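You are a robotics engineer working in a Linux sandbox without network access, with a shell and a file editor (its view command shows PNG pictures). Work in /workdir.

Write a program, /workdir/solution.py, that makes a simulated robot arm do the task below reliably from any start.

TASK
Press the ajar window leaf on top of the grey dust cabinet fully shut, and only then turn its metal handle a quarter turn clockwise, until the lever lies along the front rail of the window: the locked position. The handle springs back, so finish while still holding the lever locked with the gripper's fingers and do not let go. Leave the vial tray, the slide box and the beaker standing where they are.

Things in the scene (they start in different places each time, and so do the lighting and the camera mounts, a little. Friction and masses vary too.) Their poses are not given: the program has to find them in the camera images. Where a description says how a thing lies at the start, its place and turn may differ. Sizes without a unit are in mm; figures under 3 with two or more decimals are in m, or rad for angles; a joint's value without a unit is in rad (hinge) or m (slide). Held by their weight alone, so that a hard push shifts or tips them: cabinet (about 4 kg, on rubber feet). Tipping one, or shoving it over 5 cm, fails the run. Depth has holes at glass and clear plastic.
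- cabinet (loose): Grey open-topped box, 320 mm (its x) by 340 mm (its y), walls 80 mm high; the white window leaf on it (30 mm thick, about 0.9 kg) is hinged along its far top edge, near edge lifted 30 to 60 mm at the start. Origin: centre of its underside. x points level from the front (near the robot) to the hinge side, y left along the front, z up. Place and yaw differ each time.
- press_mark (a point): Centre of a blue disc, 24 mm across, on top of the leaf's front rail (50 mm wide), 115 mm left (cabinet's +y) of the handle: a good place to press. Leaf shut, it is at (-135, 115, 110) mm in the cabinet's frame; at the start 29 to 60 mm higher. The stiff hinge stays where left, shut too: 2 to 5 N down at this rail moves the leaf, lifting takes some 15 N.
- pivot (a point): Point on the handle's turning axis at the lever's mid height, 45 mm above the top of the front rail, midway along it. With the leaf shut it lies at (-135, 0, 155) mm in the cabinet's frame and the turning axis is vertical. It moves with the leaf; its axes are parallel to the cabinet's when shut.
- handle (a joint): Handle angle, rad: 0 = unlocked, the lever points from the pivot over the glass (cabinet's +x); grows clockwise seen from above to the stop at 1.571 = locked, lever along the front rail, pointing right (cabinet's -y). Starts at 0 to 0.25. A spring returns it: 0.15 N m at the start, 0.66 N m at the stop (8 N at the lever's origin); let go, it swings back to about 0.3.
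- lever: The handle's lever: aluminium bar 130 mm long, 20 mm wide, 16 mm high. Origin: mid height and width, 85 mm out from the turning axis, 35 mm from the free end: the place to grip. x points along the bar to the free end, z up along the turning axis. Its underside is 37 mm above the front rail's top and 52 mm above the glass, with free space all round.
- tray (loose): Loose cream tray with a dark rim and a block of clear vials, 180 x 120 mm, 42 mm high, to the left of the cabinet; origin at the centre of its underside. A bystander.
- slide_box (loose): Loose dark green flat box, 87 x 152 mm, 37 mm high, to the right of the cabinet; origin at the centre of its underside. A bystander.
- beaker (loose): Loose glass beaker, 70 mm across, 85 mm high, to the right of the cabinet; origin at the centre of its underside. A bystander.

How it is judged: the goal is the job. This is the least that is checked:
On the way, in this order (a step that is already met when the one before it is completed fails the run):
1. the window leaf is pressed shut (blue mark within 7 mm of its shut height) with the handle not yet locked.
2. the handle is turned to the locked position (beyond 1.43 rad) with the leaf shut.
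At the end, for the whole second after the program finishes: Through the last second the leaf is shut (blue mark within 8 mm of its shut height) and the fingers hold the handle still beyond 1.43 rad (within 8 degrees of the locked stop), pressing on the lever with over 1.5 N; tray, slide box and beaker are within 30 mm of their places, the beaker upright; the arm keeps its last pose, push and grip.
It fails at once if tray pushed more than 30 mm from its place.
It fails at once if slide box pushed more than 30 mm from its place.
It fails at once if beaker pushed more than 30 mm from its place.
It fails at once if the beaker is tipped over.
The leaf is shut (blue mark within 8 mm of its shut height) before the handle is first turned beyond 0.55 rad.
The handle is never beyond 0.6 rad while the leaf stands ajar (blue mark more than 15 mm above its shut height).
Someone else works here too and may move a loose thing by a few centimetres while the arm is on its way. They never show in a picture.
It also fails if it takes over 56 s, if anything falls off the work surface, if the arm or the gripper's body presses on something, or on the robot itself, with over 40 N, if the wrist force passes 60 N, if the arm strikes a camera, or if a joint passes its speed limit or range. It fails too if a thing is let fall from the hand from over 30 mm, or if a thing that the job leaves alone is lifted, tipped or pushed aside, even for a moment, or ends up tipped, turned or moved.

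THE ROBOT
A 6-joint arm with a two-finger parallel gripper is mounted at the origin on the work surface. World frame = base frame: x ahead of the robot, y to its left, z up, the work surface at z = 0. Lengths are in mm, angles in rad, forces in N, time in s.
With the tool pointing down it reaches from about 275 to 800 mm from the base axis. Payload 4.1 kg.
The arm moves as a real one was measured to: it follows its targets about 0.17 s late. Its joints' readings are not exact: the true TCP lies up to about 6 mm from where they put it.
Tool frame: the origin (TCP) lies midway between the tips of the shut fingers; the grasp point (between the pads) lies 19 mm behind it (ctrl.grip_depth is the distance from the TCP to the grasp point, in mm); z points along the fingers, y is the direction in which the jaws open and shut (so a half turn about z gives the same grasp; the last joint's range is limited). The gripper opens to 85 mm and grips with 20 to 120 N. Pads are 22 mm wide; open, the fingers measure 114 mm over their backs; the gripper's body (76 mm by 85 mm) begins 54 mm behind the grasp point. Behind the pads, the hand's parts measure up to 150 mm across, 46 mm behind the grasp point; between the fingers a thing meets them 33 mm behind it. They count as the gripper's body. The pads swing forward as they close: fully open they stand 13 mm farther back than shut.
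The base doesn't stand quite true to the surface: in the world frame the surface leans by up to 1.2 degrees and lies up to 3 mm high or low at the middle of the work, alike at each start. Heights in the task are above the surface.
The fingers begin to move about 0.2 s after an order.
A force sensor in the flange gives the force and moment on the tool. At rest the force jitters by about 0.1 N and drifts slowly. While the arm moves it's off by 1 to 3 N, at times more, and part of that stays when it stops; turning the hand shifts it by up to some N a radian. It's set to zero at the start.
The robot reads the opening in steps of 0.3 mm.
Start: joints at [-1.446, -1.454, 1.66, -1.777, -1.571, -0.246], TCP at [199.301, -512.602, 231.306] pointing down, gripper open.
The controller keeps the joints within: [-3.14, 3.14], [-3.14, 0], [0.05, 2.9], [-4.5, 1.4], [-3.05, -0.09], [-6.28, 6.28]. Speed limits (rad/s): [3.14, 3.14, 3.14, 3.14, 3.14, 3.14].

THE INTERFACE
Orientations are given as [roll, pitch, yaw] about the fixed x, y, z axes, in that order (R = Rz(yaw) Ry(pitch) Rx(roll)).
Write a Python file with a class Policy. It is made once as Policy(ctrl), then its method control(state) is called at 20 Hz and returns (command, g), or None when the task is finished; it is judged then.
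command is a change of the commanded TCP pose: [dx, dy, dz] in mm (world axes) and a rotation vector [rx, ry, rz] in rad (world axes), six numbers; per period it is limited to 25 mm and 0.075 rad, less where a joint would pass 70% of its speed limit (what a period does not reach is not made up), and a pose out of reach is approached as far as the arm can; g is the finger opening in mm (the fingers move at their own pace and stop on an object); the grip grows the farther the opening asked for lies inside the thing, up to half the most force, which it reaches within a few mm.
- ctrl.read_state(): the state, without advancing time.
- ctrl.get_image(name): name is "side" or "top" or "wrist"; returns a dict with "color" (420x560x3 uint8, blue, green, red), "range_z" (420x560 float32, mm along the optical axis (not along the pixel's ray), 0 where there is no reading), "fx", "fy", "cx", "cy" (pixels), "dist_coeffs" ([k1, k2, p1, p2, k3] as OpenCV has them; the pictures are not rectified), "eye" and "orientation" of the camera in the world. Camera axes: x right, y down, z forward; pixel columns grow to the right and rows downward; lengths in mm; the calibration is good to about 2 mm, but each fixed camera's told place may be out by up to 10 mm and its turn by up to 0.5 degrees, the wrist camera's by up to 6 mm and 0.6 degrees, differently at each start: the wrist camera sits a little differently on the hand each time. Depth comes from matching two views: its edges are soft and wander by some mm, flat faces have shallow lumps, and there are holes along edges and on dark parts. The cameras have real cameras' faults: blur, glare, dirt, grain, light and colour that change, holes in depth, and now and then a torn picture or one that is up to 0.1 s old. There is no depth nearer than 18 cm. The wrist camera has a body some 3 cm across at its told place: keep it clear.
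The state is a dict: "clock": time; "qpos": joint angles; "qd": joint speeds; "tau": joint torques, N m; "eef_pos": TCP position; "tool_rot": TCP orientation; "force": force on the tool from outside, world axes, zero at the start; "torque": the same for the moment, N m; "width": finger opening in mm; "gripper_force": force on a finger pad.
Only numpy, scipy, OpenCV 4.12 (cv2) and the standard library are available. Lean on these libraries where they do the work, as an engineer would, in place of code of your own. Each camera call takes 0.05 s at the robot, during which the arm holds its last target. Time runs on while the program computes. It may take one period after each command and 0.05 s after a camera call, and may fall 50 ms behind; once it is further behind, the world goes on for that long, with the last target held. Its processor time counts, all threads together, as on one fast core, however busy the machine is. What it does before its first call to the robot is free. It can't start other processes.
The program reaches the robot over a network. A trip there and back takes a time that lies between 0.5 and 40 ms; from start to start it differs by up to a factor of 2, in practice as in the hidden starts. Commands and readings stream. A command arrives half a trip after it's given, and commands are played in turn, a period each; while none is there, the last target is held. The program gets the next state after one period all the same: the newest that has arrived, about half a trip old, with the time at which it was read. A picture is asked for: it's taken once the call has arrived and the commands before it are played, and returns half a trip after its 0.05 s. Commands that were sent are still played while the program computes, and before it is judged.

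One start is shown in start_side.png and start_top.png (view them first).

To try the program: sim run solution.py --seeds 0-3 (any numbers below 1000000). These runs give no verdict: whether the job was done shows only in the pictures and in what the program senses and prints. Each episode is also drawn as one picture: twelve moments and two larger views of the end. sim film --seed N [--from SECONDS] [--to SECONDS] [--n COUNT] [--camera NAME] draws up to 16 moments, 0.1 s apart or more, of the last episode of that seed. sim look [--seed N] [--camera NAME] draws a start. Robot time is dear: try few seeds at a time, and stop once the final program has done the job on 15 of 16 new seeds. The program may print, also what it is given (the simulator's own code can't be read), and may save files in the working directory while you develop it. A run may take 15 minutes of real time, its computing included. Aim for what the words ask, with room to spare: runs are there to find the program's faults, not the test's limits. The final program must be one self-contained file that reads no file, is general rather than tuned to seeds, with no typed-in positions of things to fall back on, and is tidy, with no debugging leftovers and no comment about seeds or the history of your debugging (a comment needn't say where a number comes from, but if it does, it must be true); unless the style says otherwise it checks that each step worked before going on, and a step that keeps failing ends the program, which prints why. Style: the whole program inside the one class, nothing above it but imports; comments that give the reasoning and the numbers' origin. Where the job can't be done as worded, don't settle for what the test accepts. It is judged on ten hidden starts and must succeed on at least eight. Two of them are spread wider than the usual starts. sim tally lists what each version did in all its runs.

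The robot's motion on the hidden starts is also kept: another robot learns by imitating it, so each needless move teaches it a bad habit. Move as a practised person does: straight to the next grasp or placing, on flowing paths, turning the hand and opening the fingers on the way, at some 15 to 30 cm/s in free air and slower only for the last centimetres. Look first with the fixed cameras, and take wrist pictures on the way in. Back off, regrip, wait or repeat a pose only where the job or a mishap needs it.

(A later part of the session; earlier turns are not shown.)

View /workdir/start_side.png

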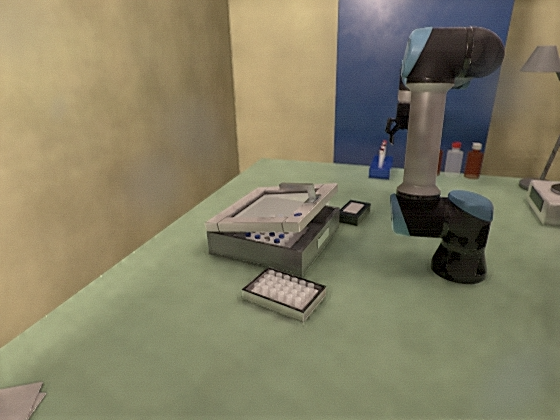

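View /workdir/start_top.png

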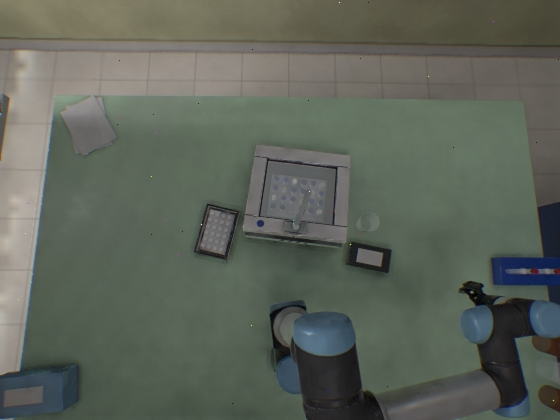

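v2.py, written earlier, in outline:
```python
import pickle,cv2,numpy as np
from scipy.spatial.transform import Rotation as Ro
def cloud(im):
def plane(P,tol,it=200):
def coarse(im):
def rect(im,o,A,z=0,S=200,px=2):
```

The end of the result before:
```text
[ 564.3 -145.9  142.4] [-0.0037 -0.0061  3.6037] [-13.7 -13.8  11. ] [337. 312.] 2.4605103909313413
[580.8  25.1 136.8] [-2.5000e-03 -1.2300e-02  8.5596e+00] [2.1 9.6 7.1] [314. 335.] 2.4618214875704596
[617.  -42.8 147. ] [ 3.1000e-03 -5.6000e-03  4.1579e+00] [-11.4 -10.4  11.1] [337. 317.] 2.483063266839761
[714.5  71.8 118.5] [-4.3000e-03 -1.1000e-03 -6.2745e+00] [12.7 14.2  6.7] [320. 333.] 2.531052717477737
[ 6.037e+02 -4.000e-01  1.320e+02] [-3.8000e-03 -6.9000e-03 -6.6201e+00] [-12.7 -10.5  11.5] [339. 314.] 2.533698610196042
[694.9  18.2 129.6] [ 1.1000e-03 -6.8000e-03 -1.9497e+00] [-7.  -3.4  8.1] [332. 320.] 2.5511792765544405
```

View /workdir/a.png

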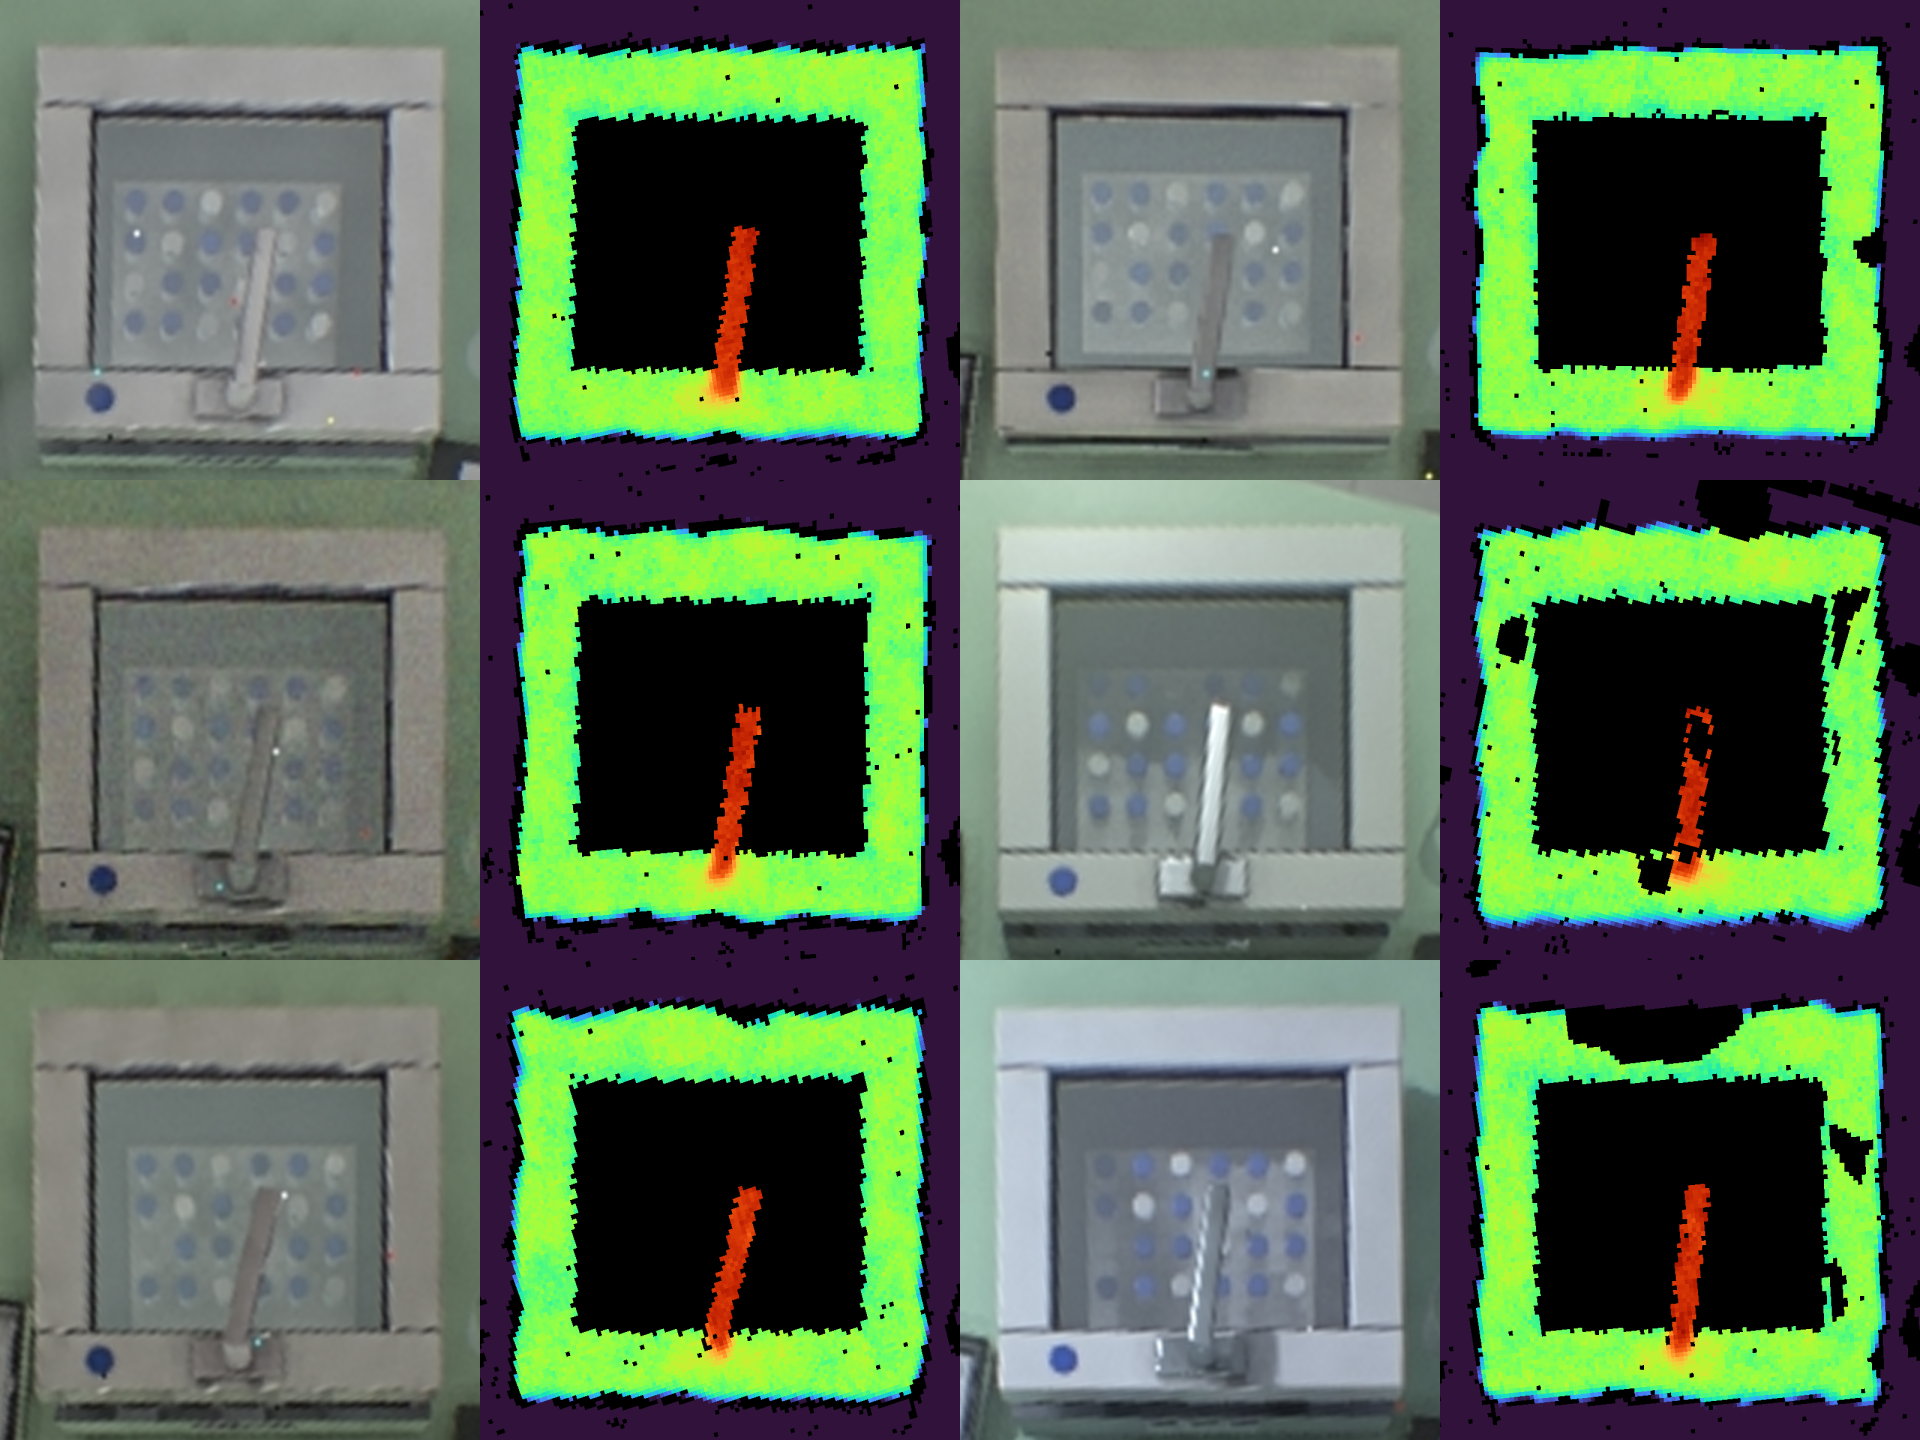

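```bash
cd /workdir; cat > probe2.py <<'E'
import numpy as np, pickle, glob, sys
sys.path.insert(0,'/workdir')
from v2 import *
class Policy:
    def __init__(s, ctrl):
        s.c=ctrl; s.gen=s.run(); s.log=[]; s.pics=[]; s.p=None; s.g=85
    def control(s, st):
        s.st=st
        if s.p is None: s.p=st['eef_pos'].copy(); s.yaw=st['tool_rot'][2]
        try: p,yaw=next(s.gen)
        except StopIteration:
            k=len(glob.glob('/workdir/data/q_*.pkl'))
            pickle.dump((s.log,s.pics),open(f'/workdir/data/q_{k}.pkl','wb'));return None
        d=np.r_[p-s.p,0,0,yaw-s.yaw]; s.p=np.array(p,float); s.yaw=yaw
        s.log.append(dict(st,cmd=s.p.copy(),cyaw=yaw,g=s.g))
        return d,s.g
    def pic(s,n='wrist'):
        im=s.c.get_image(n); im['st']=s.st; im['st2']=s.c.read_state(); im['name']=n; s.pics.append(im); return im
    def bez(s,pts,yaw,T,pics=()):
        pts=[s.p.copy()]+pts;y0=s.yaw;N=int(T*20)
        for i in range(1,N+1):
            u=i/N;u=u*u*(3-2*u);Q=np.array(pts)
            while len(Q)>1:Q=Q[:-1]*(1-u)+Q[1:]*u
            if i in pics:s.pic()
            yield Q[0],y0+(yaw-y0)*min(1,u*1.2)
    def hold(s,n):
        for _ in range(n): yield s.p,s.yaw
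    def run(s):
        o,A,t,yaw,*_=coarse(s.pic('top'))
        mark=o+A@[-135,115,0]; Z=np.array([0,0,1.])
        s.g=0
        yield from s.bez([(s.p+mark)/2+[60,0,130],mark+Z*220,mark+Z*25],yaw,4,pics=(35,42,48,54,60,66,72))
        yield from s.hold(8); s.pic()
        zs=mark[:2]@t[:2]+t[2]+110; f0=s.st['force'][2]
        print('mark',mark,'shut',zs)
        while s.st['force'][2]-f0<14 and s.p[2]>zs-20:
            yield s.p-Z*(3 if s.p[2]>zs+18 else .5),yaw
        yield from s.hold(12)
        print(s.st['eef_pos'],s.st['force'])
        c,sn=np.cos(yaw),np.sin(yaw);B=np.array([[c,-sn,0],[sn,c,0],[0,0,1]])
        m=s.st['eef_pos'].copy()
        lev=m+B@[85,-125,80]
        s.g=60
        yield from s.bez([m+Z*110,lev+Z*40,lev],yaw-.12,1.5,pics=(8,12,16,20,24))
        yield from s.hold(8); s.pic(); s.pic('side'); s.pic('top')
E
time sim run probe2.py --seeds 0,3; ls pics
```

```text
seed 0: ran (11.73 s, 0.07 s of it while the program computed)
  peaks (forces smoothed over 0.04 s; joint_speed as a share of its limit): {'wrist_N': 44.73, 'joint_speed': 0.18}
  printed:
    mark [462.79007769  -2.7345867  168.16840579] shut 111.92241881622611
    [462.84119494  -2.71420493 115.10731815] [-28.27657983   3.27837578  38.24884618]
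seed 3: ran (11.93 s, 0.06 s of it while the program computed)
  peaks (forces smoothed over 0.04 s; joint_speed as a share of its limit): {'wrist_N': 45.01, 'joint_speed': 0.24}
  printed:
    mark [442.35883881 134.98415351 151.54309794] shut 115.80696279736777
    [442.45338471 135.03474005 114.02100333] [-23.72270379  -1.90219784  38.42777837]
seed 0 drawn, picture: /workdir/pics/film_8_0.png
seed 3 drawn, picture: /workdir/pics/film_8_3.png
2 run
film_8_0.png
film_8_3.png

real	0m35.015s
user	0m0.045s
sys	0m0.012s
```

```bash
cd /workdir; cat > v3.py <<'E'
import pickle,cv2,numpy as np,sys
np.set_printoptions(suppress=True,precision=1,linewidth=200)
log,pics=pickle.load(open(f'data/q_{sys.argv[1]}.pkl','rb'))
for l in log[::1]:
    print('%.3f'%l['clock'],l['cmd'],l['eef_pos'],l['force'],np.round(l['torque']*1000),'%.1f'%l['width'])
T=[]
for im in pics[1:]:
    z=im['range_z'];zz=cv2.applyColorMap(np.clip((z-150)/400*255,0,255).astype(np.uint8),cv2.COLORMAP_TURBO); zz[z==0]=0
    T.append(cv2.resize(np.hstack([im['color'],zz]),None,fx=.6,fy=.6,interpolation=cv2.INTER_AREA))
    print(im['st']['clock'],im['st2']['clock'],im['eye'],im['st']['eef_pos'],im['st2']['eef_pos'])
while len(T)%3:T.append(T[0]*0)
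cv2.imwrite('a.png',np.vstack([np.hstack(T[i:i+3]) for i in range(0,len(T),3)]))
E
python3 v3.py 0
```

View /workdir/a.png

View /workdir/pics/film_8_0.png

```text
0.000 [ 199.6 -512.2  231.4] [ 199.3 -512.6  231.3] [0. 0. 0.] [-0. -1.  1.] 85.5
0.175 [ 200.4 -511.2  231.8] [ 199.3 -512.6  231.3] [0.  0.1 0. ] [ 9. 17.  6.] 85.5
0.225 [ 201.7 -509.5  232.5] [ 199.4 -512.5  231.3] [ 0.1 -0.2 -0.3] [-10.  13.   4.] 85.5
0.275 [ 203.5 -507.1  233.4] [ 199.5 -512.3  231.4] [-0.1 -0.7 -0.1] [-28.  22.  -3.] 85.5
0.325 [ 205.7 -504.   234.6] [ 199.9 -511.7  231.6] [-0.6 -1.   0.1] [-73.  46.  -6.] 85.5
0.375 [ 208.4 -500.3  236. ] [ 200.7 -510.7  232. ] [-1.  -0.3  0.2] [-44.  31.  16.] 80.8
0.425 [ 211.6 -496.1  237.6] [ 202.  -509.   232.6] [-1.1 -0.6 -0.3] [-42.  60.   2.] 74.3
0.475 [ 215.1 -491.2  239.5] [ 203.6 -506.8  233.5] [-0.4 -0.7 -1.7] [-54.  65.  17.] 67.4
0.525 [ 219.1 -485.7  241.5] [ 205.8 -503.9  234.6] [-1.  -0.5 -1.3] [-57.  66.  -7.] 60.2
0.575 [ 223.4 -479.8  243.8] [ 208.3 -500.5  235.9] [-1.2  0.7 -2. ] [-23.  51.  12.] 52.7
0.625 [ 228.  -473.2  246.2] [ 211.3 -496.4  237.4] [-1.3 -0.5 -0.6] [-63.  51.  -7.] 45.2
0.675 [ 232.9 -466.2  248.8] [ 214.8 -491.7  239.2] [-2.1  0.1 -0.7] [-25.  74.   7.] 37.4
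0.725 [ 238.2 -458.7  251.5] [ 218.6 -486.5  241.2] [-1.2 -0.8 -0.8] [-15.  45.  13.] 29.6
0.775 [ 243.6 -450.7  254.4] [ 222.7 -480.8  243.4] [-2.4  0.  -0.1] [-32.  75.  13.] 21.5
0.825 [ 249.4 -442.2  257.4] [ 227.3 -474.4  245.7] [-1.6 -0.5 -0.2] [-29.  49.   4.] 13.7
0.875 [ 255.3 -433.3  260.5] [ 232.1 -467.6  248.2] [-1.5  0.  -0.7] [-21.  77.   8.] 5.9
0.925 [ 261.4 -424.1  263.7] [ 237.2 -460.3  250.9] [-1.  -0.5 -1.3] [-34.  51.   4.] 0.3
0.975 [ 267.7 -414.4  267. ] [ 242.6 -452.5  253.8] [-2.  -0.2 -0.6] [-22.  52.   0.] 0.0
1.025 [ 274.1 -404.4  270.3] [ 248.3 -444.2  256.7] [ 0.6  0.6 -0.5] [-23.  29. -13.] 0.0
1.075 [ 280.6 -394.1  273.7] [ 254.1 -435.6  259.8] [-2.   0.3 -0.4] [-27.  69.   2.] 0.0
1.125 [ 287.2 -383.4  277.1] [ 260.2 -426.5  262.9] [-1.5  0.4 -0.3] [-13.  60.  -2.] 0.0
1.175 [ 293.8 -372.5  280.5] [ 266.4 -417.   266.2] [-1.4 -0.8 -0.5] [-9. 56.  4.] 0.0
1.225 [ 300.5 -361.4  284. ] [ 272.8 -407.1  269.5] [-1.4 -0.6 -0.4] [-41.  67. -17.] 0.0
1.275 [ 307.2 -350.   287.3] [ 279.3 -397.   272.9] [-2.4 -0.3  0.2] [-26.  46.   3.] 0.0
1.325 [ 314.  -338.4  290.7] [ 285.8 -386.5  276.2] [-2.8 -0.3 -0.4] [-37.  78.   8.] 0.0
1.375 [ 320.6 -326.7  293.9] [ 292.5 -375.7  279.6] [-2.3  0.8 -1.8] [-25. 100.   0.] 0.0
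1.425 [ 327.3 -314.8  297.1] [ 299.1 -364.7  283. ] [-2.  -0.1 -1.3] [-3. 66. 13.] 0.0
1.475 [ 333.9 -302.8  300.2] [ 305.8 -353.4  286.3] [-2.8  0.2 -0.5] [-10. 107.  14.] 0.0
1.525 [ 340.4 -290.8  303.2] [ 312.6 -342.   289.7] [-3.2  0.2  0.3] [-12.  84.   2.] 0.0
1.575 [ 346.8 -278.7  306. ] [ 319.2 -330.3  292.9] [-3.1  0.3 -0.1] [-14.  89.   8.] 0.0
1.625 [ 353.1 -266.6  308.6] [ 325.9 -318.6  296.1] [-2.6  1.   0.6] [19. 86. 20.] 0.0
1.675 [ 359.3 -254.5  311.1] [ 332.5 -306.7  299.2] [-3.5 -0.5 -0.2] [ -1. 115.   7.] 0.0
1.725 [ 365.3 -242.5  313.3] [ 339.  -294.7  302.1] [-2.8  0.9 -0.9] [ 11. 116.  15.] 0.0
1.775 [ 371.2 -230.5  315.4] [ 345.4 -282.7  304.9] [-3.5  0.8 -0.4] [-19. 118.  13.] 0.0
1.825 [ 377.  -218.7  317.2] [ 351.7 -270.7  307.6] [-3.1  0.1  0.2] [-5. 94.  7.] 0.0
1.933 [ 382.5 -207.   318.8] [ 363.9 -246.6  312.5] [-2.4  1.5  0.6] [190.  49.  18.] 0.0
1.983 [ 387.9 -195.4  320.1] [ 367.8 -238.4  314. ] [-3.7 -0.9 -0.7] [-54. 143.  15.] 0.0
2.033 [ 393.1 -184.1  321.1] [ 372.1 -229.7  315.4] [-3.5 -0.2 -0.3] [-72. 173.  27.] 0.0
2.083 [ 398.1 -173.   321.8] [ 376.8 -220.   316.8] [-4.6 -0.8 -0.4] [-54. 162.  33.] 0.0
2.133 [ 403.  -162.1  322.3] [ 381.8 -209.5  318.2] [-4.4 -0.1 -0.1] [-24. 148.  15.] 0.0
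2.183 [ 407.6 -151.5  322.4] [ 386.9 -198.7  319.4] [-5.2 -0.2 -0.2] [-21. 142.  16.] 0.0
2.233 [ 412.  -141.1  322.2] [ 392.  -187.7  320.4] [-5.   0.3 -0.1] [-13. 171.  26.] 0.0
2.350 [ 416.2 -131.1  321.7] [ 402.2 -164.7  321.9] [-4.2  0.1 -0.9] [111.  95.  29.] 0.0
2.400 [ 420.2 -121.4  320.9] [ 405.1 -157.8  322.1] [-5.3 -0.7 -1. ] [-60. 199.  42.] 0.0
2.450 [ 423.9 -112.1  319.7] [ 408.3 -150.5  322.1] [-5.5 -0.3 -0.5] [-86. 178.  27.] 0.0
2.500 [ 427.5 -103.1  318.2] [ 411.8 -142.2  321.9] [-5.6 -1.1 -0.8] [-67. 187.  25.] 0.0
2.550 [430.9 -94.6 316.4] [ 415.6 -133.4  321.4] [-5.2 -1.1 -0.3] [-48. 161.  21.] 0.0
2.600 [434.  -86.4 314.2] [ 419.3 -124.4  320.6] [-5.9 -1.5 -0.6] [-51. 177.  37.] 0.0
2.708 [437.  -78.6 311.7] [ 426.5 -106.4  318.3] [-5.5  0.3 -1.3] [ 86. 147.  27.] 0.0
2.758 [439.7 -71.2 308.9] [ 428.8 -100.4  317.2] [-5.1 -0.4 -0.8] [-60. 193.  42.] 0.0
2.808 [442.3 -64.3 305.8] [431.2 -94.3 315.8] [-6.1 -1.7 -0.6] [-81. 224.  31.] 0.0
2.858 [444.6 -57.7 302.4] [433.8 -87.6 314. ] [-6.6 -1.4  0.2] [-44. 231.  28.] 0.0
2.908 [446.8 -51.6 298.7] [436.4 -80.7 311.8] [-5.5 -2.1 -0.2] [-53. 185.  36.] 0.0
2.958 [448.8 -46.  294.8] [439.  -73.7 309.1] [-6.6 -1.2  0.5] [-32. 211.  26.] 0.0
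3.075 [450.6 -40.7 290.6] [444.1 -59.6 302.6] [-6.  -0.3 -0.4] [ 47. 173.  47.] 0.0
3.125 [452.3 -35.8 286.2] [445.5 -55.5 300.6] [-6.7 -2.1 -0.7] [-101.  229.   34.] 0.0
3.175 [453.8 -31.4 281.6] [447.1 -51.3 298. ] [-7.3 -1.8 -0. ] [-81. 221.  43.] 0.0
3.225 [455.1 -27.4 276.8] [448.7 -46.8 294.8] [-7.  -2.7  1.2] [-51. 237.  41.] 0.0
3.275 [456.3 -23.7 271.9] [450.3 -42.2 291.1] [-7.1 -1.5  0.8] [-45. 234.  47.] 0.0
3.325 [457.4 -20.4 266.8] [451.8 -37.6 287. ] [-6.4 -2.6 -0.3] [-29. 229.  53.] 0.0
3.433 [458.3 -17.5 261.7] [454.6 -29.1 277.9] [-7.7 -1.5 -0.7] [-18. 251.  41.] 0.0
3.483 [459.1 -14.9 256.5] [455.5 -26.4 274.8] [-7.7 -1.3  0.3] [-41. 251.  52.] 0.0
3.533 [459.8 -12.7 251.2] [456.4 -23.8 271.3] [-7.1 -1.4 -0.7] [-47. 255.  50.] 0.0
3.583 [460.4 -10.7 246. ] [457.3 -21.2 267.1] [-7.3 -2.2  0.2] [-63. 250.  54.] 0.0
3.633 [460.9  -9.  240.8] [458.1 -18.6 262.5] [-7.7 -2.7 -1.1] [-82. 234.  44.] 0.0
3.683 [461.3  -7.6 235.8] [458.9 -16.1 257.7] [-7.4 -1.7  0.2] [-30. 247.  65.] 0.0
3.800 [461.7  -6.5 230.8] [460.2 -11.5 247. ] [-7.4 -2.4 -0.2] [-41. 255.  62.] 0.0
3.850 [462.   -5.5 225.9] [460.6 -10.3 243.7] [-7.6 -2.5  0.7] [-73. 254.  62.] 0.0
3.900 [462.2  -4.7 221.3] [461.   -9.1 240.2] [-7.3 -2.4 -0.3] [-63. 251.  49.] 0.0
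3.950 [462.4  -4.1 216.9] [461.4  -8.  236.2] [-7.8 -1.8 -0. ] [-51. 263.  76.] 0.0
4.000 [462.5  -3.7 212.8] [461.7  -7.  231.7] [-8.3 -1.1  0.1] [-21. 241.  69.] 0.0
4.050 [462.6  -3.3 209. ] [461.9  -6.  227.3] [-7.5 -1.6 -0.3] [-59. 263.  56.] 0.0
4.158 [462.7  -3.1 205.5] [462.2  -4.5 218.4] [-7.3 -2.4 -0.6] [-15. 238.  64.] 0.0
4.208 [462.7  -2.9 202.4] [462.4  -4.1 215.6] [-6.8 -1.8 -0. ] [-35. 229.  51.] 0.0
4.258 [462.8  -2.8 199.6] [462.5  -3.8 212.7] [-6.4 -2.9  0.2] [-76. 224.  40.] 0.0
4.308 [462.8  -2.8 197.4] [462.6  -3.5 209.6] [-7.2 -2.1 -1.2] [-84. 239.  64.] 0.0
4.358 [462.8  -2.7 195.6] [462.7  -3.3 206.5] [-7.8 -2.2 -1.2] [-57. 252.  64.] 0.0
4.408 [462.8  -2.7 194.2] [462.7  -3.1 203.6] [-8.  -1.4 -0.6] [-44. 261.  48.] 0.0
4.458 [462.8  -2.7 193.4] [462.7  -3.  201. ] [-6.7 -2.  -0. ] [-73. 225.  41.] 0.0
4.508 [462.8  -2.7 193.2] [462.7  -2.9 198.7] [-7.3 -2.4  0. ] [-66. 240.  57.] 0.0
4.558 [462.8  -2.7 193.2] [462.7  -2.8 196.8] [-7.1 -1.5 -0.4] [-57. 231.  74.] 0.0
4.608 [462.8  -2.7 193.2] [462.8  -2.8 195.4] [-8.  -1.7 -0.1] [-63. 254.  60.] 0.0
4.658 [462.8  -2.7 193.2] [462.7  -2.8 194.5] [-7.9 -2.2 -0.2] [-61. 266.  55.] 0.0
4.708 [462.8  -2.7 193.2] [462.8  -2.7 193.9] [-7.8 -2.   0.3] [-45. 249.  64.] 0.0
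4.758 [462.8  -2.7 193.2] [462.8  -2.7 193.6] [-7.6 -2.  -0.4] [-46. 248.  52.] 0.0
4.808 [462.8  -2.7 193.2] [462.8  -2.7 193.4] [-7.9 -2.2 -0.1] [-54. 262.  56.] 0.0
4.858 [462.8  -2.7 193.2] [462.8  -2.7 193.3] [-7.8 -2.1 -0.3] [-53. 250.  76.] 0.0
4.908 [462.8  -2.7 193.2] [462.8  -2.7 193.2] [-7.4 -2.  -0.4] [-61. 264.  56.] 0.0
4.958 [462.8  -2.7 190.2] [462.8  -2.7 193.2] [-7.8 -1.9 -0.2] [-55. 261.  45.] 0.0
5.075 [462.8  -2.7 187.2] [462.8  -2.7 193.2] [-7.7 -2.1 -0.2] [-46. 253.  52.] 0.0
5.125 [462.8  -2.7 184.2] [462.8  -2.8 192.9] [-8.4 -2.1  0.1] [-68. 252.  62.] 0.0
5.175 [462.8  -2.7 181.2] [462.9  -2.8 191.7] [-8.4 -2.8  0.6] [-71. 271.  71.] 0.0
5.225 [462.8  -2.7 178.2] [462.8  -2.7 189.7] [-7.2 -2.3  0.7] [-67. 241.  42.] 0.0
5.275 [462.8  -2.7 175.2] [462.9  -2.8 187.4] [-7.6 -2.5  0. ] [-48. 236.  52.] 0.0
5.325 [462.8  -2.7 172.2] [462.9  -2.8 184.7] [-7.5 -1.5 -1.3] [-46. 248.  56.] 0.0
5.375 [462.8  -2.7 169.2] [462.8  -2.8 181.9] [-7.6 -1.4  0.5] [-46. 254.  54.] 0.0
5.425 [462.8  -2.7 166.2] [462.8  -2.8 179. ] [-7.6 -2.5 -0. ] [-73. 242.  45.] 0.0
5.475 [462.8  -2.7 163.2] [462.8  -2.8 176. ] [-7.6 -1.9  0.1] [-54. 232.  67.] 0.0
5.525 [462.8  -2.7 160.2] [462.8  -2.8 173.1] [-7.3 -2.7  0.4] [-75. 229.  41.] 0.0
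5.575 [462.8  -2.7 157.2] [462.8  -2.8 170.1] [-9.9 -0.9  7.3] [ 214. 1130.   38.] -0.0
5.625 [462.8  -2.7 154.2] [462.8  -2.7 167.2] [-11.   -0.9   4.2] [ 117. 1171.   58.] -0.0
5.675 [462.8  -2.7 151.2] [462.8  -2.7 164.2] [-9.9 -1.6  4.8] [ 113. 1139.   62.] -0.0
5.725 [462.8  -2.7 148.2] [462.8  -2.7 161.2] [-9.4 -2.   5.1] [ 124. 1100.   45.] -0.0
5.775 [462.8  -2.7 145.2] [462.8  -2.7 158.2] [-10.8  -1.3   4.5] [ 135. 1187.   54.] -0.0
5.825 [462.8  -2.7 142.2] [462.8  -2.7 155.2] [-10.7  -1.4   4.1] [ 152. 1186.   47.] -0.0
5.875 [462.8  -2.7 139.2] [462.8  -2.7 152.2] [-10.1  -1.7   4.4] [ 124. 1148.   60.] -0.0
5.925 [462.8  -2.7 136.2] [462.7  -2.7 149.2] [-10.2  -1.7   4.6] [ 112. 1182.   52.] -0.0
5.975 [462.8  -2.7 133.2] [462.7  -2.7 146.2] [-10.6  -1.5   5. ] [ 121. 1208.   61.] -0.0
6.025 [462.8  -2.7 130.2] [462.7  -2.7 143.2] [-11.1  -0.5   4.3] [ 150. 1217.   62.] -0.0
6.075 [462.8  -2.7 127.2] [462.7  -2.7 140.2] [-10.9  -0.5   3.9] [ 147. 1214.   64.] -0.0
6.125 [462.8  -2.7 126.7] [462.7  -2.7 137.2] [-10.9  -1.2   3.7] [ 111. 1217.   51.] -0.0
6.175 [462.8  -2.7 126.2] [462.7  -2.7 134.2] [-10.8  -1.3   4.7] [ 140. 1205.   52.] -0.0
6.225 [462.8  -2.7 125.7] [462.7  -2.7 131.5] [-10.9  -2.5   3. ] [  82. 1163.   45.] -0.0
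6.275 [462.8  -2.7 125.2] [462.6  -2.7 129.5] [-10.8  -1.2   3.1] [  99. 1156.   63.] -0.0
6.325 [462.8  -2.7 124.7] [462.6  -2.7 128.1] [-10.8  -1.3   3.8] [ 108. 1168.   49.] -0.0
6.375 [462.8  -2.7 124.2] [462.6  -2.7 127. ] [-9.9 -1.   3.3] [  99. 1144.   37.] -0.0
6.425 [462.8  -2.7 123.7] [462.6  -2.7 126.2] [-11.   -1.4   3.5] [ 108. 1190.   58.] -0.0
6.475 [462.8  -2.7 123.2] [462.6  -2.7 125.6] [-10.9  -0.8   4.1] [ 104. 1149.   51.] -0.0
6.525 [462.8  -2.7 122.7] [462.6  -2.7 125. ] [-11.   -1.7   3.5] [  76. 1156.   45.] -0.0
6.575 [462.8  -2.7 122.2] [462.6  -2.7 124.4] [-11.2  -1.2   3.8] [ 111. 1227.   47.] -0.0
6.625 [462.8  -2.7 121.7] [462.6  -2.7 123.9] [-11.1  -1.2   3.8] [ 103. 1165.   60.] -0.0
6.675 [462.8  -2.7 121.2] [462.6  -2.7 123.4] [-11.4  -0.8   4.1] [ 116. 1306.   41.] -0.0
6.725 [462.8  -2.7 120.7] [462.6  -2.7 122.9] [-10.5  -0.8   3.7] [ 137. 1249.   54.] -0.0
6.775 [462.8  -2.7 120.2] [462.6  -2.7 122.4] [-11.   -1.2   3.3] [  89. 1171.   51.] -0.0
6.825 [462.8  -2.7 119.7] [462.6  -2.7 121.9] [-11.3  -0.9   3.6] [ 121. 1300.   49.] -0.0
6.875 [462.8  -2.7 119.2] [462.6  -2.7 121.4] [-11.5  -0.8   3.6] [ 142. 1296.   55.] -0.0
6.925 [462.8  -2.7 118.7] [462.6  -2.7 120.9] [-11.4  -0.4   3.7] [ 113. 1244.   53.] -0.0
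6.975 [462.8  -2.7 118.2] [462.6  -2.7 120.4] [-11.4  -0.8   3.8] [ 113. 1253.   58.] -0.0
7.025 [462.8  -2.7 117.7] [462.6  -2.7 119.9] [-11.4  -1.4   3.2] [ 110. 1294.   38.] -0.0
7.075 [462.8  -2.7 117.2] [462.6  -2.7 119.4] [-11.6  -1.1   3.6] [ 112. 1285.   58.] -0.0
7.125 [462.8  -2.7 116.7] [462.6  -2.7 118.9] [-11.5  -1.1   3.9] [ 109. 1249.   45.] -0.0
7.175 [462.8  -2.7 116.2] [462.6  -2.7 118.4] [-11.5  -0.6   3.9] [ 128. 1261.   47.] -0.0
7.225 [462.8  -2.7 115.7] [462.6  -2.7 117.9] [-10.6  -0.8   3.5] [  99. 1159.   47.] -0.0
7.275 [462.8  -2.7 115.2] [462.6  -2.7 117.4] [-10.6  -0.9   3.2] [ 103. 1229.   49.] -0.0
7.325 [462.8  -2.7 114.7] [462.6  -2.7 116.9] [-10.4  -1.4   3.4] [  84. 1184.   43.] -0.0
7.375 [462.8  -2.7 114.2] [462.6  -2.7 116.4] [-10.7  -1.4   3.6] [ 104. 1303.   36.] -0.0
7.425 [462.8  -2.7 113.7] [462.6  -2.7 115.9] [-10.8  -1.5   2.8] [  69. 1142.   59.] -0.0
7.475 [462.8  -2.7 113.7] [462.7  -2.7 115.5] [-16.1  -0.2  15.1] [ 482. 2772.   25.] 0.0
7.525 [462.8  -2.7 113.7] [462.7  -2.7 115.3] [-21.    1.2  24.7] [ 818. 4134.   44.] 0.0
7.575 [462.8  -2.7 113.7] [462.8  -2.7 115.2] [-24.6   2.2  31.3] [1038. 5108.   45.] 0.0
7.625 [462.8  -2.7 113.7] [462.8  -2.7 115.2] [-26.5   2.6  34.2] [1131. 5660.   36.] 0.0
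7.675 [462.8  -2.7 113.7] [462.8  -2.7 115.1] [-27.5   2.8  36.4] [1194. 5919.   31.] 0.0
7.725 [462.8  -2.7 113.7] [462.8  -2.7 115.1] [-28.2   2.8  37.3] [1222. 6078.   26.] 0.0
7.775 [462.8  -2.7 113.7] [462.8  -2.7 115.1] [-28.2   3.1  37.7] [1238. 6164.   47.] 0.0
7.825 [462.8  -2.7 113.7] [462.8  -2.7 115.1] [-28.5   3.   37.9] [1243. 6205.   43.] 0.0
7.875 [462.8  -2.7 113.7] [462.8  -2.7 115.1] [-28.4   3.2  37.7] [1246. 6229.   47.] 0.0
7.925 [462.8  -2.7 113.7] [462.8  -2.7 115.1] [-28.5   3.1  38.2] [1239. 6246.   46.] 0.0
7.975 [462.8  -2.7 113.7] [462.8  -2.7 115.1] [-28.7   3.   38.1] [1251. 6251.   37.] 0.0
8.025 [462.8  -2.7 113.7] [462.8  -2.7 115.1] [-28.5   2.8  38.3] [1239. 6243.   39.] 0.0
8.075 [462.8  -2.7 114.8] [462.8  -2.7 115.1] [-28.3   3.3  38.2] [1246. 6259.   36.] 0.0
8.125 [462.8  -2.8 117.9] [462.8  -2.7 115.1] [-28.5   3.1  38.1] [1235. 6247.   41.] 0.0
8.175 [462.9  -3.1 122.8] [462.8  -2.7 115.2] [-25.9   2.5  32.5] [1067. 5560.   50.] 0.0
8.225 [463.2  -3.7 129.2] [462.7  -2.7 115.5] [-16.2  -0.4  11.6] [ 341. 2748.   42.] 0.0
8.275 [463.6  -4.9 136.8] [462.7  -2.8 116.6] [-6.9 -1.8 -0.9] [-44. 230.  60.] 0.0
8.325 [464.4  -7.  145.2] [462.7  -2.9 119.3] [-7.5 -3.3 -0.3] [-70. 241.  38.] 4.7
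8.375 [465.6 -10.1 154.1] [462.9  -3.3 123.6] [-8.1 -2.4 -1.7] [-38. 284.  53.] 12.2
8.425 [467.1 -14.3 163.2] [463.3  -4.2 129.3] [-7.5 -2.  -0.8] [-28. 260.  49.] 19.7
8.533 [469.2 -19.7 172.2] [464.9  -7.5 143.9] [-6.9 -0.8 -0.2] [-55. 206.  43.] 35.9
8.583 [471.7 -26.3 180.8] [465.4  -9.  149.2] [-7.6 -1.3 -2. ] [-10. 289.  52.] 43.4
8.633 [474.6 -34.2 188.7] [466.2 -11.5 155.4] [-7.8 -2.  -1.9] [ 33. 313.  50.] 50.5
8.683 [477.9 -43.  195.9] [467.7 -15.2 162.5] [-7.7 -1.5 -1.8] [ 16. 285.  56.] 58.0
8.792 [481.5 -52.7 202.1] [472.  -26.1 178.3] [-6.5 -2.   0.4] [-110.  214.   59.] 59.9
8.842 [485.4 -62.9 207.2] [473.6 -30.5 183.6] [-7.9 -0.6 -0.8] [ 53. 268.  53.] 59.9
8.892 [489.3 -73.5 211.2] [475.6 -36.1 188.9] [-8.2 -1.1 -0.8] [ 64. 305.  55.] 59.9
8.942 [493.3 -84.1 214. ] [478.4 -43.3 194.4] [-9.  -1.5 -0.6] [ 32. 303.  64.] 59.9
9.050 [497.1 -94.3 215.8] [485.1 -61.  204.9] [-7.8 -3.   0. ] [-184.  202.   57.] 59.9
9.100 [ 500.7 -104.   216.5] [487.4 -67.5 207.9] [-7.7 -0.8 -0.8] [ 22. 273.  61.] 59.9
9.150 [ 504.  -112.9  216.3] [490.1 -74.8 210.6] [-6.8 -0.2  0.2] [ 66. 246.  58.] 59.9
9.200 [ 507.  -120.7  215.2] [493.3 -83.1 212.8] [-7.  -1.7 -0.3] [-14. 265.  41.] 59.9
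9.308 [ 509.4 -127.3  213.5] [ 499.9 -100.9  215.3] [-6.9 -3.  -0.6] [-190.  187.   50.] 59.9
9.358 [ 511.5 -132.8  211.3] [ 502.  -106.9  215.6] [-6.2 -0.  -0.5] [ -4. 220.  51.] 59.9
9.408 [ 513.  -137.   208.7] [ 504.3 -112.9  215.4] [-7.9 -1.3  0.8] [-38. 255.  49.] 59.9
9.458 [ 514.2 -140.   205.9] [ 506.5 -119.   214.6] [-6.7 -1.9  0.7] [-65. 232.  44.] 59.9
9.567 [ 515.  -142.1  203.2] [ 510.6 -130.1  211.2] [-6.8 -1.9 -0.1] [-122.  215.   42.] 59.9
9.617 [ 515.4 -143.3  200.6] [ 511.8 -133.4  209.8] [-5.9 -1.6  0.2] [-77. 203.  39.] 59.9
9.667 [ 515.7 -144.   198.3] [ 512.8 -136.2  208.1] [-7.2 -2.4  0.9] [-87. 231.  37.] 59.9
9.717 [ 515.8 -144.2  196.6] [ 513.7 -138.7  206. ] [-7.1 -1.7 -0.6] [-70. 224.  63.] 59.9
9.767 [ 515.8 -144.3  195.5] [ 514.4 -140.6  203.7] [-7.5 -1.3  0.3] [-77. 242.  38.] 59.9
9.817 [ 515.8 -144.3  195.1] [ 514.9 -142.   201.5] [-6.1 -1.2  0.1] [-45. 186.  55.] 59.9
9.867 [ 515.8 -144.3  195.1] [ 515.3 -143.   199.4] [-6.9 -1.3 -0.4] [-57. 203.  46.] 59.9
9.917 [ 515.8 -144.3  195.1] [ 515.5 -143.5  197.8] [-6.7 -1.4  0.6] [-65. 213.  46.] 59.9
9.967 [ 515.8 -144.3  195.1] [ 515.6 -143.9  196.6] [-7.5 -2.1 -0.2] [-76. 221.  48.] 59.9
10.017 [ 515.8 -144.3  195.1] [ 515.7 -144.   196. ] [-7.7 -1.8 -0.1] [-62. 233.  56.] 59.9
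10.067 [ 515.8 -144.3  195.1] [ 515.7 -144.2  195.6] [-7.1 -1.5  0.1] [-45. 237.  39.] 59.9
10.117 [ 515.8 -144.3  195.1] [ 515.7 -144.2  195.4] [-6.6 -1.2  0.3] [-24. 218.  56.] 59.9
10.167 [ 515.8 -144.3  195.1] [ 515.8 -144.3  195.2] [-7.  -0.9  0.4] [-35. 229.  55.] 59.9
10.217 [ 515.8 -144.3  195.1] [ 515.8 -144.3  195.2] [-6.9 -1.3  0.2] [-21. 218.  46.] 59.9
1.825 1.8833 [ 393.4 -339.4  449.9] [ 351.7 -270.7  307.6] [ 358.9 -256.7  310.5]
2.2333 2.3 [ 443.5 -249.9  462.5] [ 392.  -187.7  320.4] [ 398.5 -173.3  321.4]
2.6 2.6583 [ 478.4 -179.7  462.4] [ 419.3 -124.4  320.6] [ 423.6 -113.9  319.3]
2.9583 3.025 [ 504.6 -121.7  450.6] [439.  -73.7 309.1] [442.3 -64.8 305.2]
3.325 3.3833 [522.5 -78.2 428.2] [451.8 -37.6 287. ] [453.5 -32.6 281.9]
3.6833 3.75 [531.7 -52.9 398.8] [458.9 -16.1 257.7] [459.8 -13.1 251. ]
4.05 4.1083 [534.7 -43.  368.5] [461.9  -6.  227.3] [462.2  -5.1 222.1]
4.9583 5.025 [535.5 -39.8 335.1] [462.8  -2.7 193.2] [462.8  -2.7 193.2]
8.425 8.4833 [535.9 -42.  272.3] [463.3  -4.2 129.3] [464.   -5.8 137.3]
8.6833 8.7417 [539.7 -54.9 305.7] [467.7 -15.2 162.5] [470.  -21.1 171.6]
8.9417 9.0 [549.6 -85.4 337.3] [478.4 -43.3 194.4] [482.2 -53.2 200.7]
9.2 9.2583 [ 563.3 -127.3  355. ] [493.3 -83.1 212.8] [497.2 -93.4 214.6]
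9.4583 9.5167 [ 575.2 -164.5  356.3] [ 506.5 -119.   214.6] [ 509.  -125.6  212.9]
10.2667 10.325 [ 583.5 -189.8  337.1] [ 515.8 -144.3  195.2] [ 515.8 -144.3  195.1]
10.2667 10.375 [ 185.5 1036.6  585.1] [ 515.8 -144.3  195.2] [ 515.8 -144.3  195.1]
10.2667 10.4333 [ 292.9   43.9 1263.9] [ 515.8 -144.3  195.2] [ 515.8 -144.3  195.1]
```

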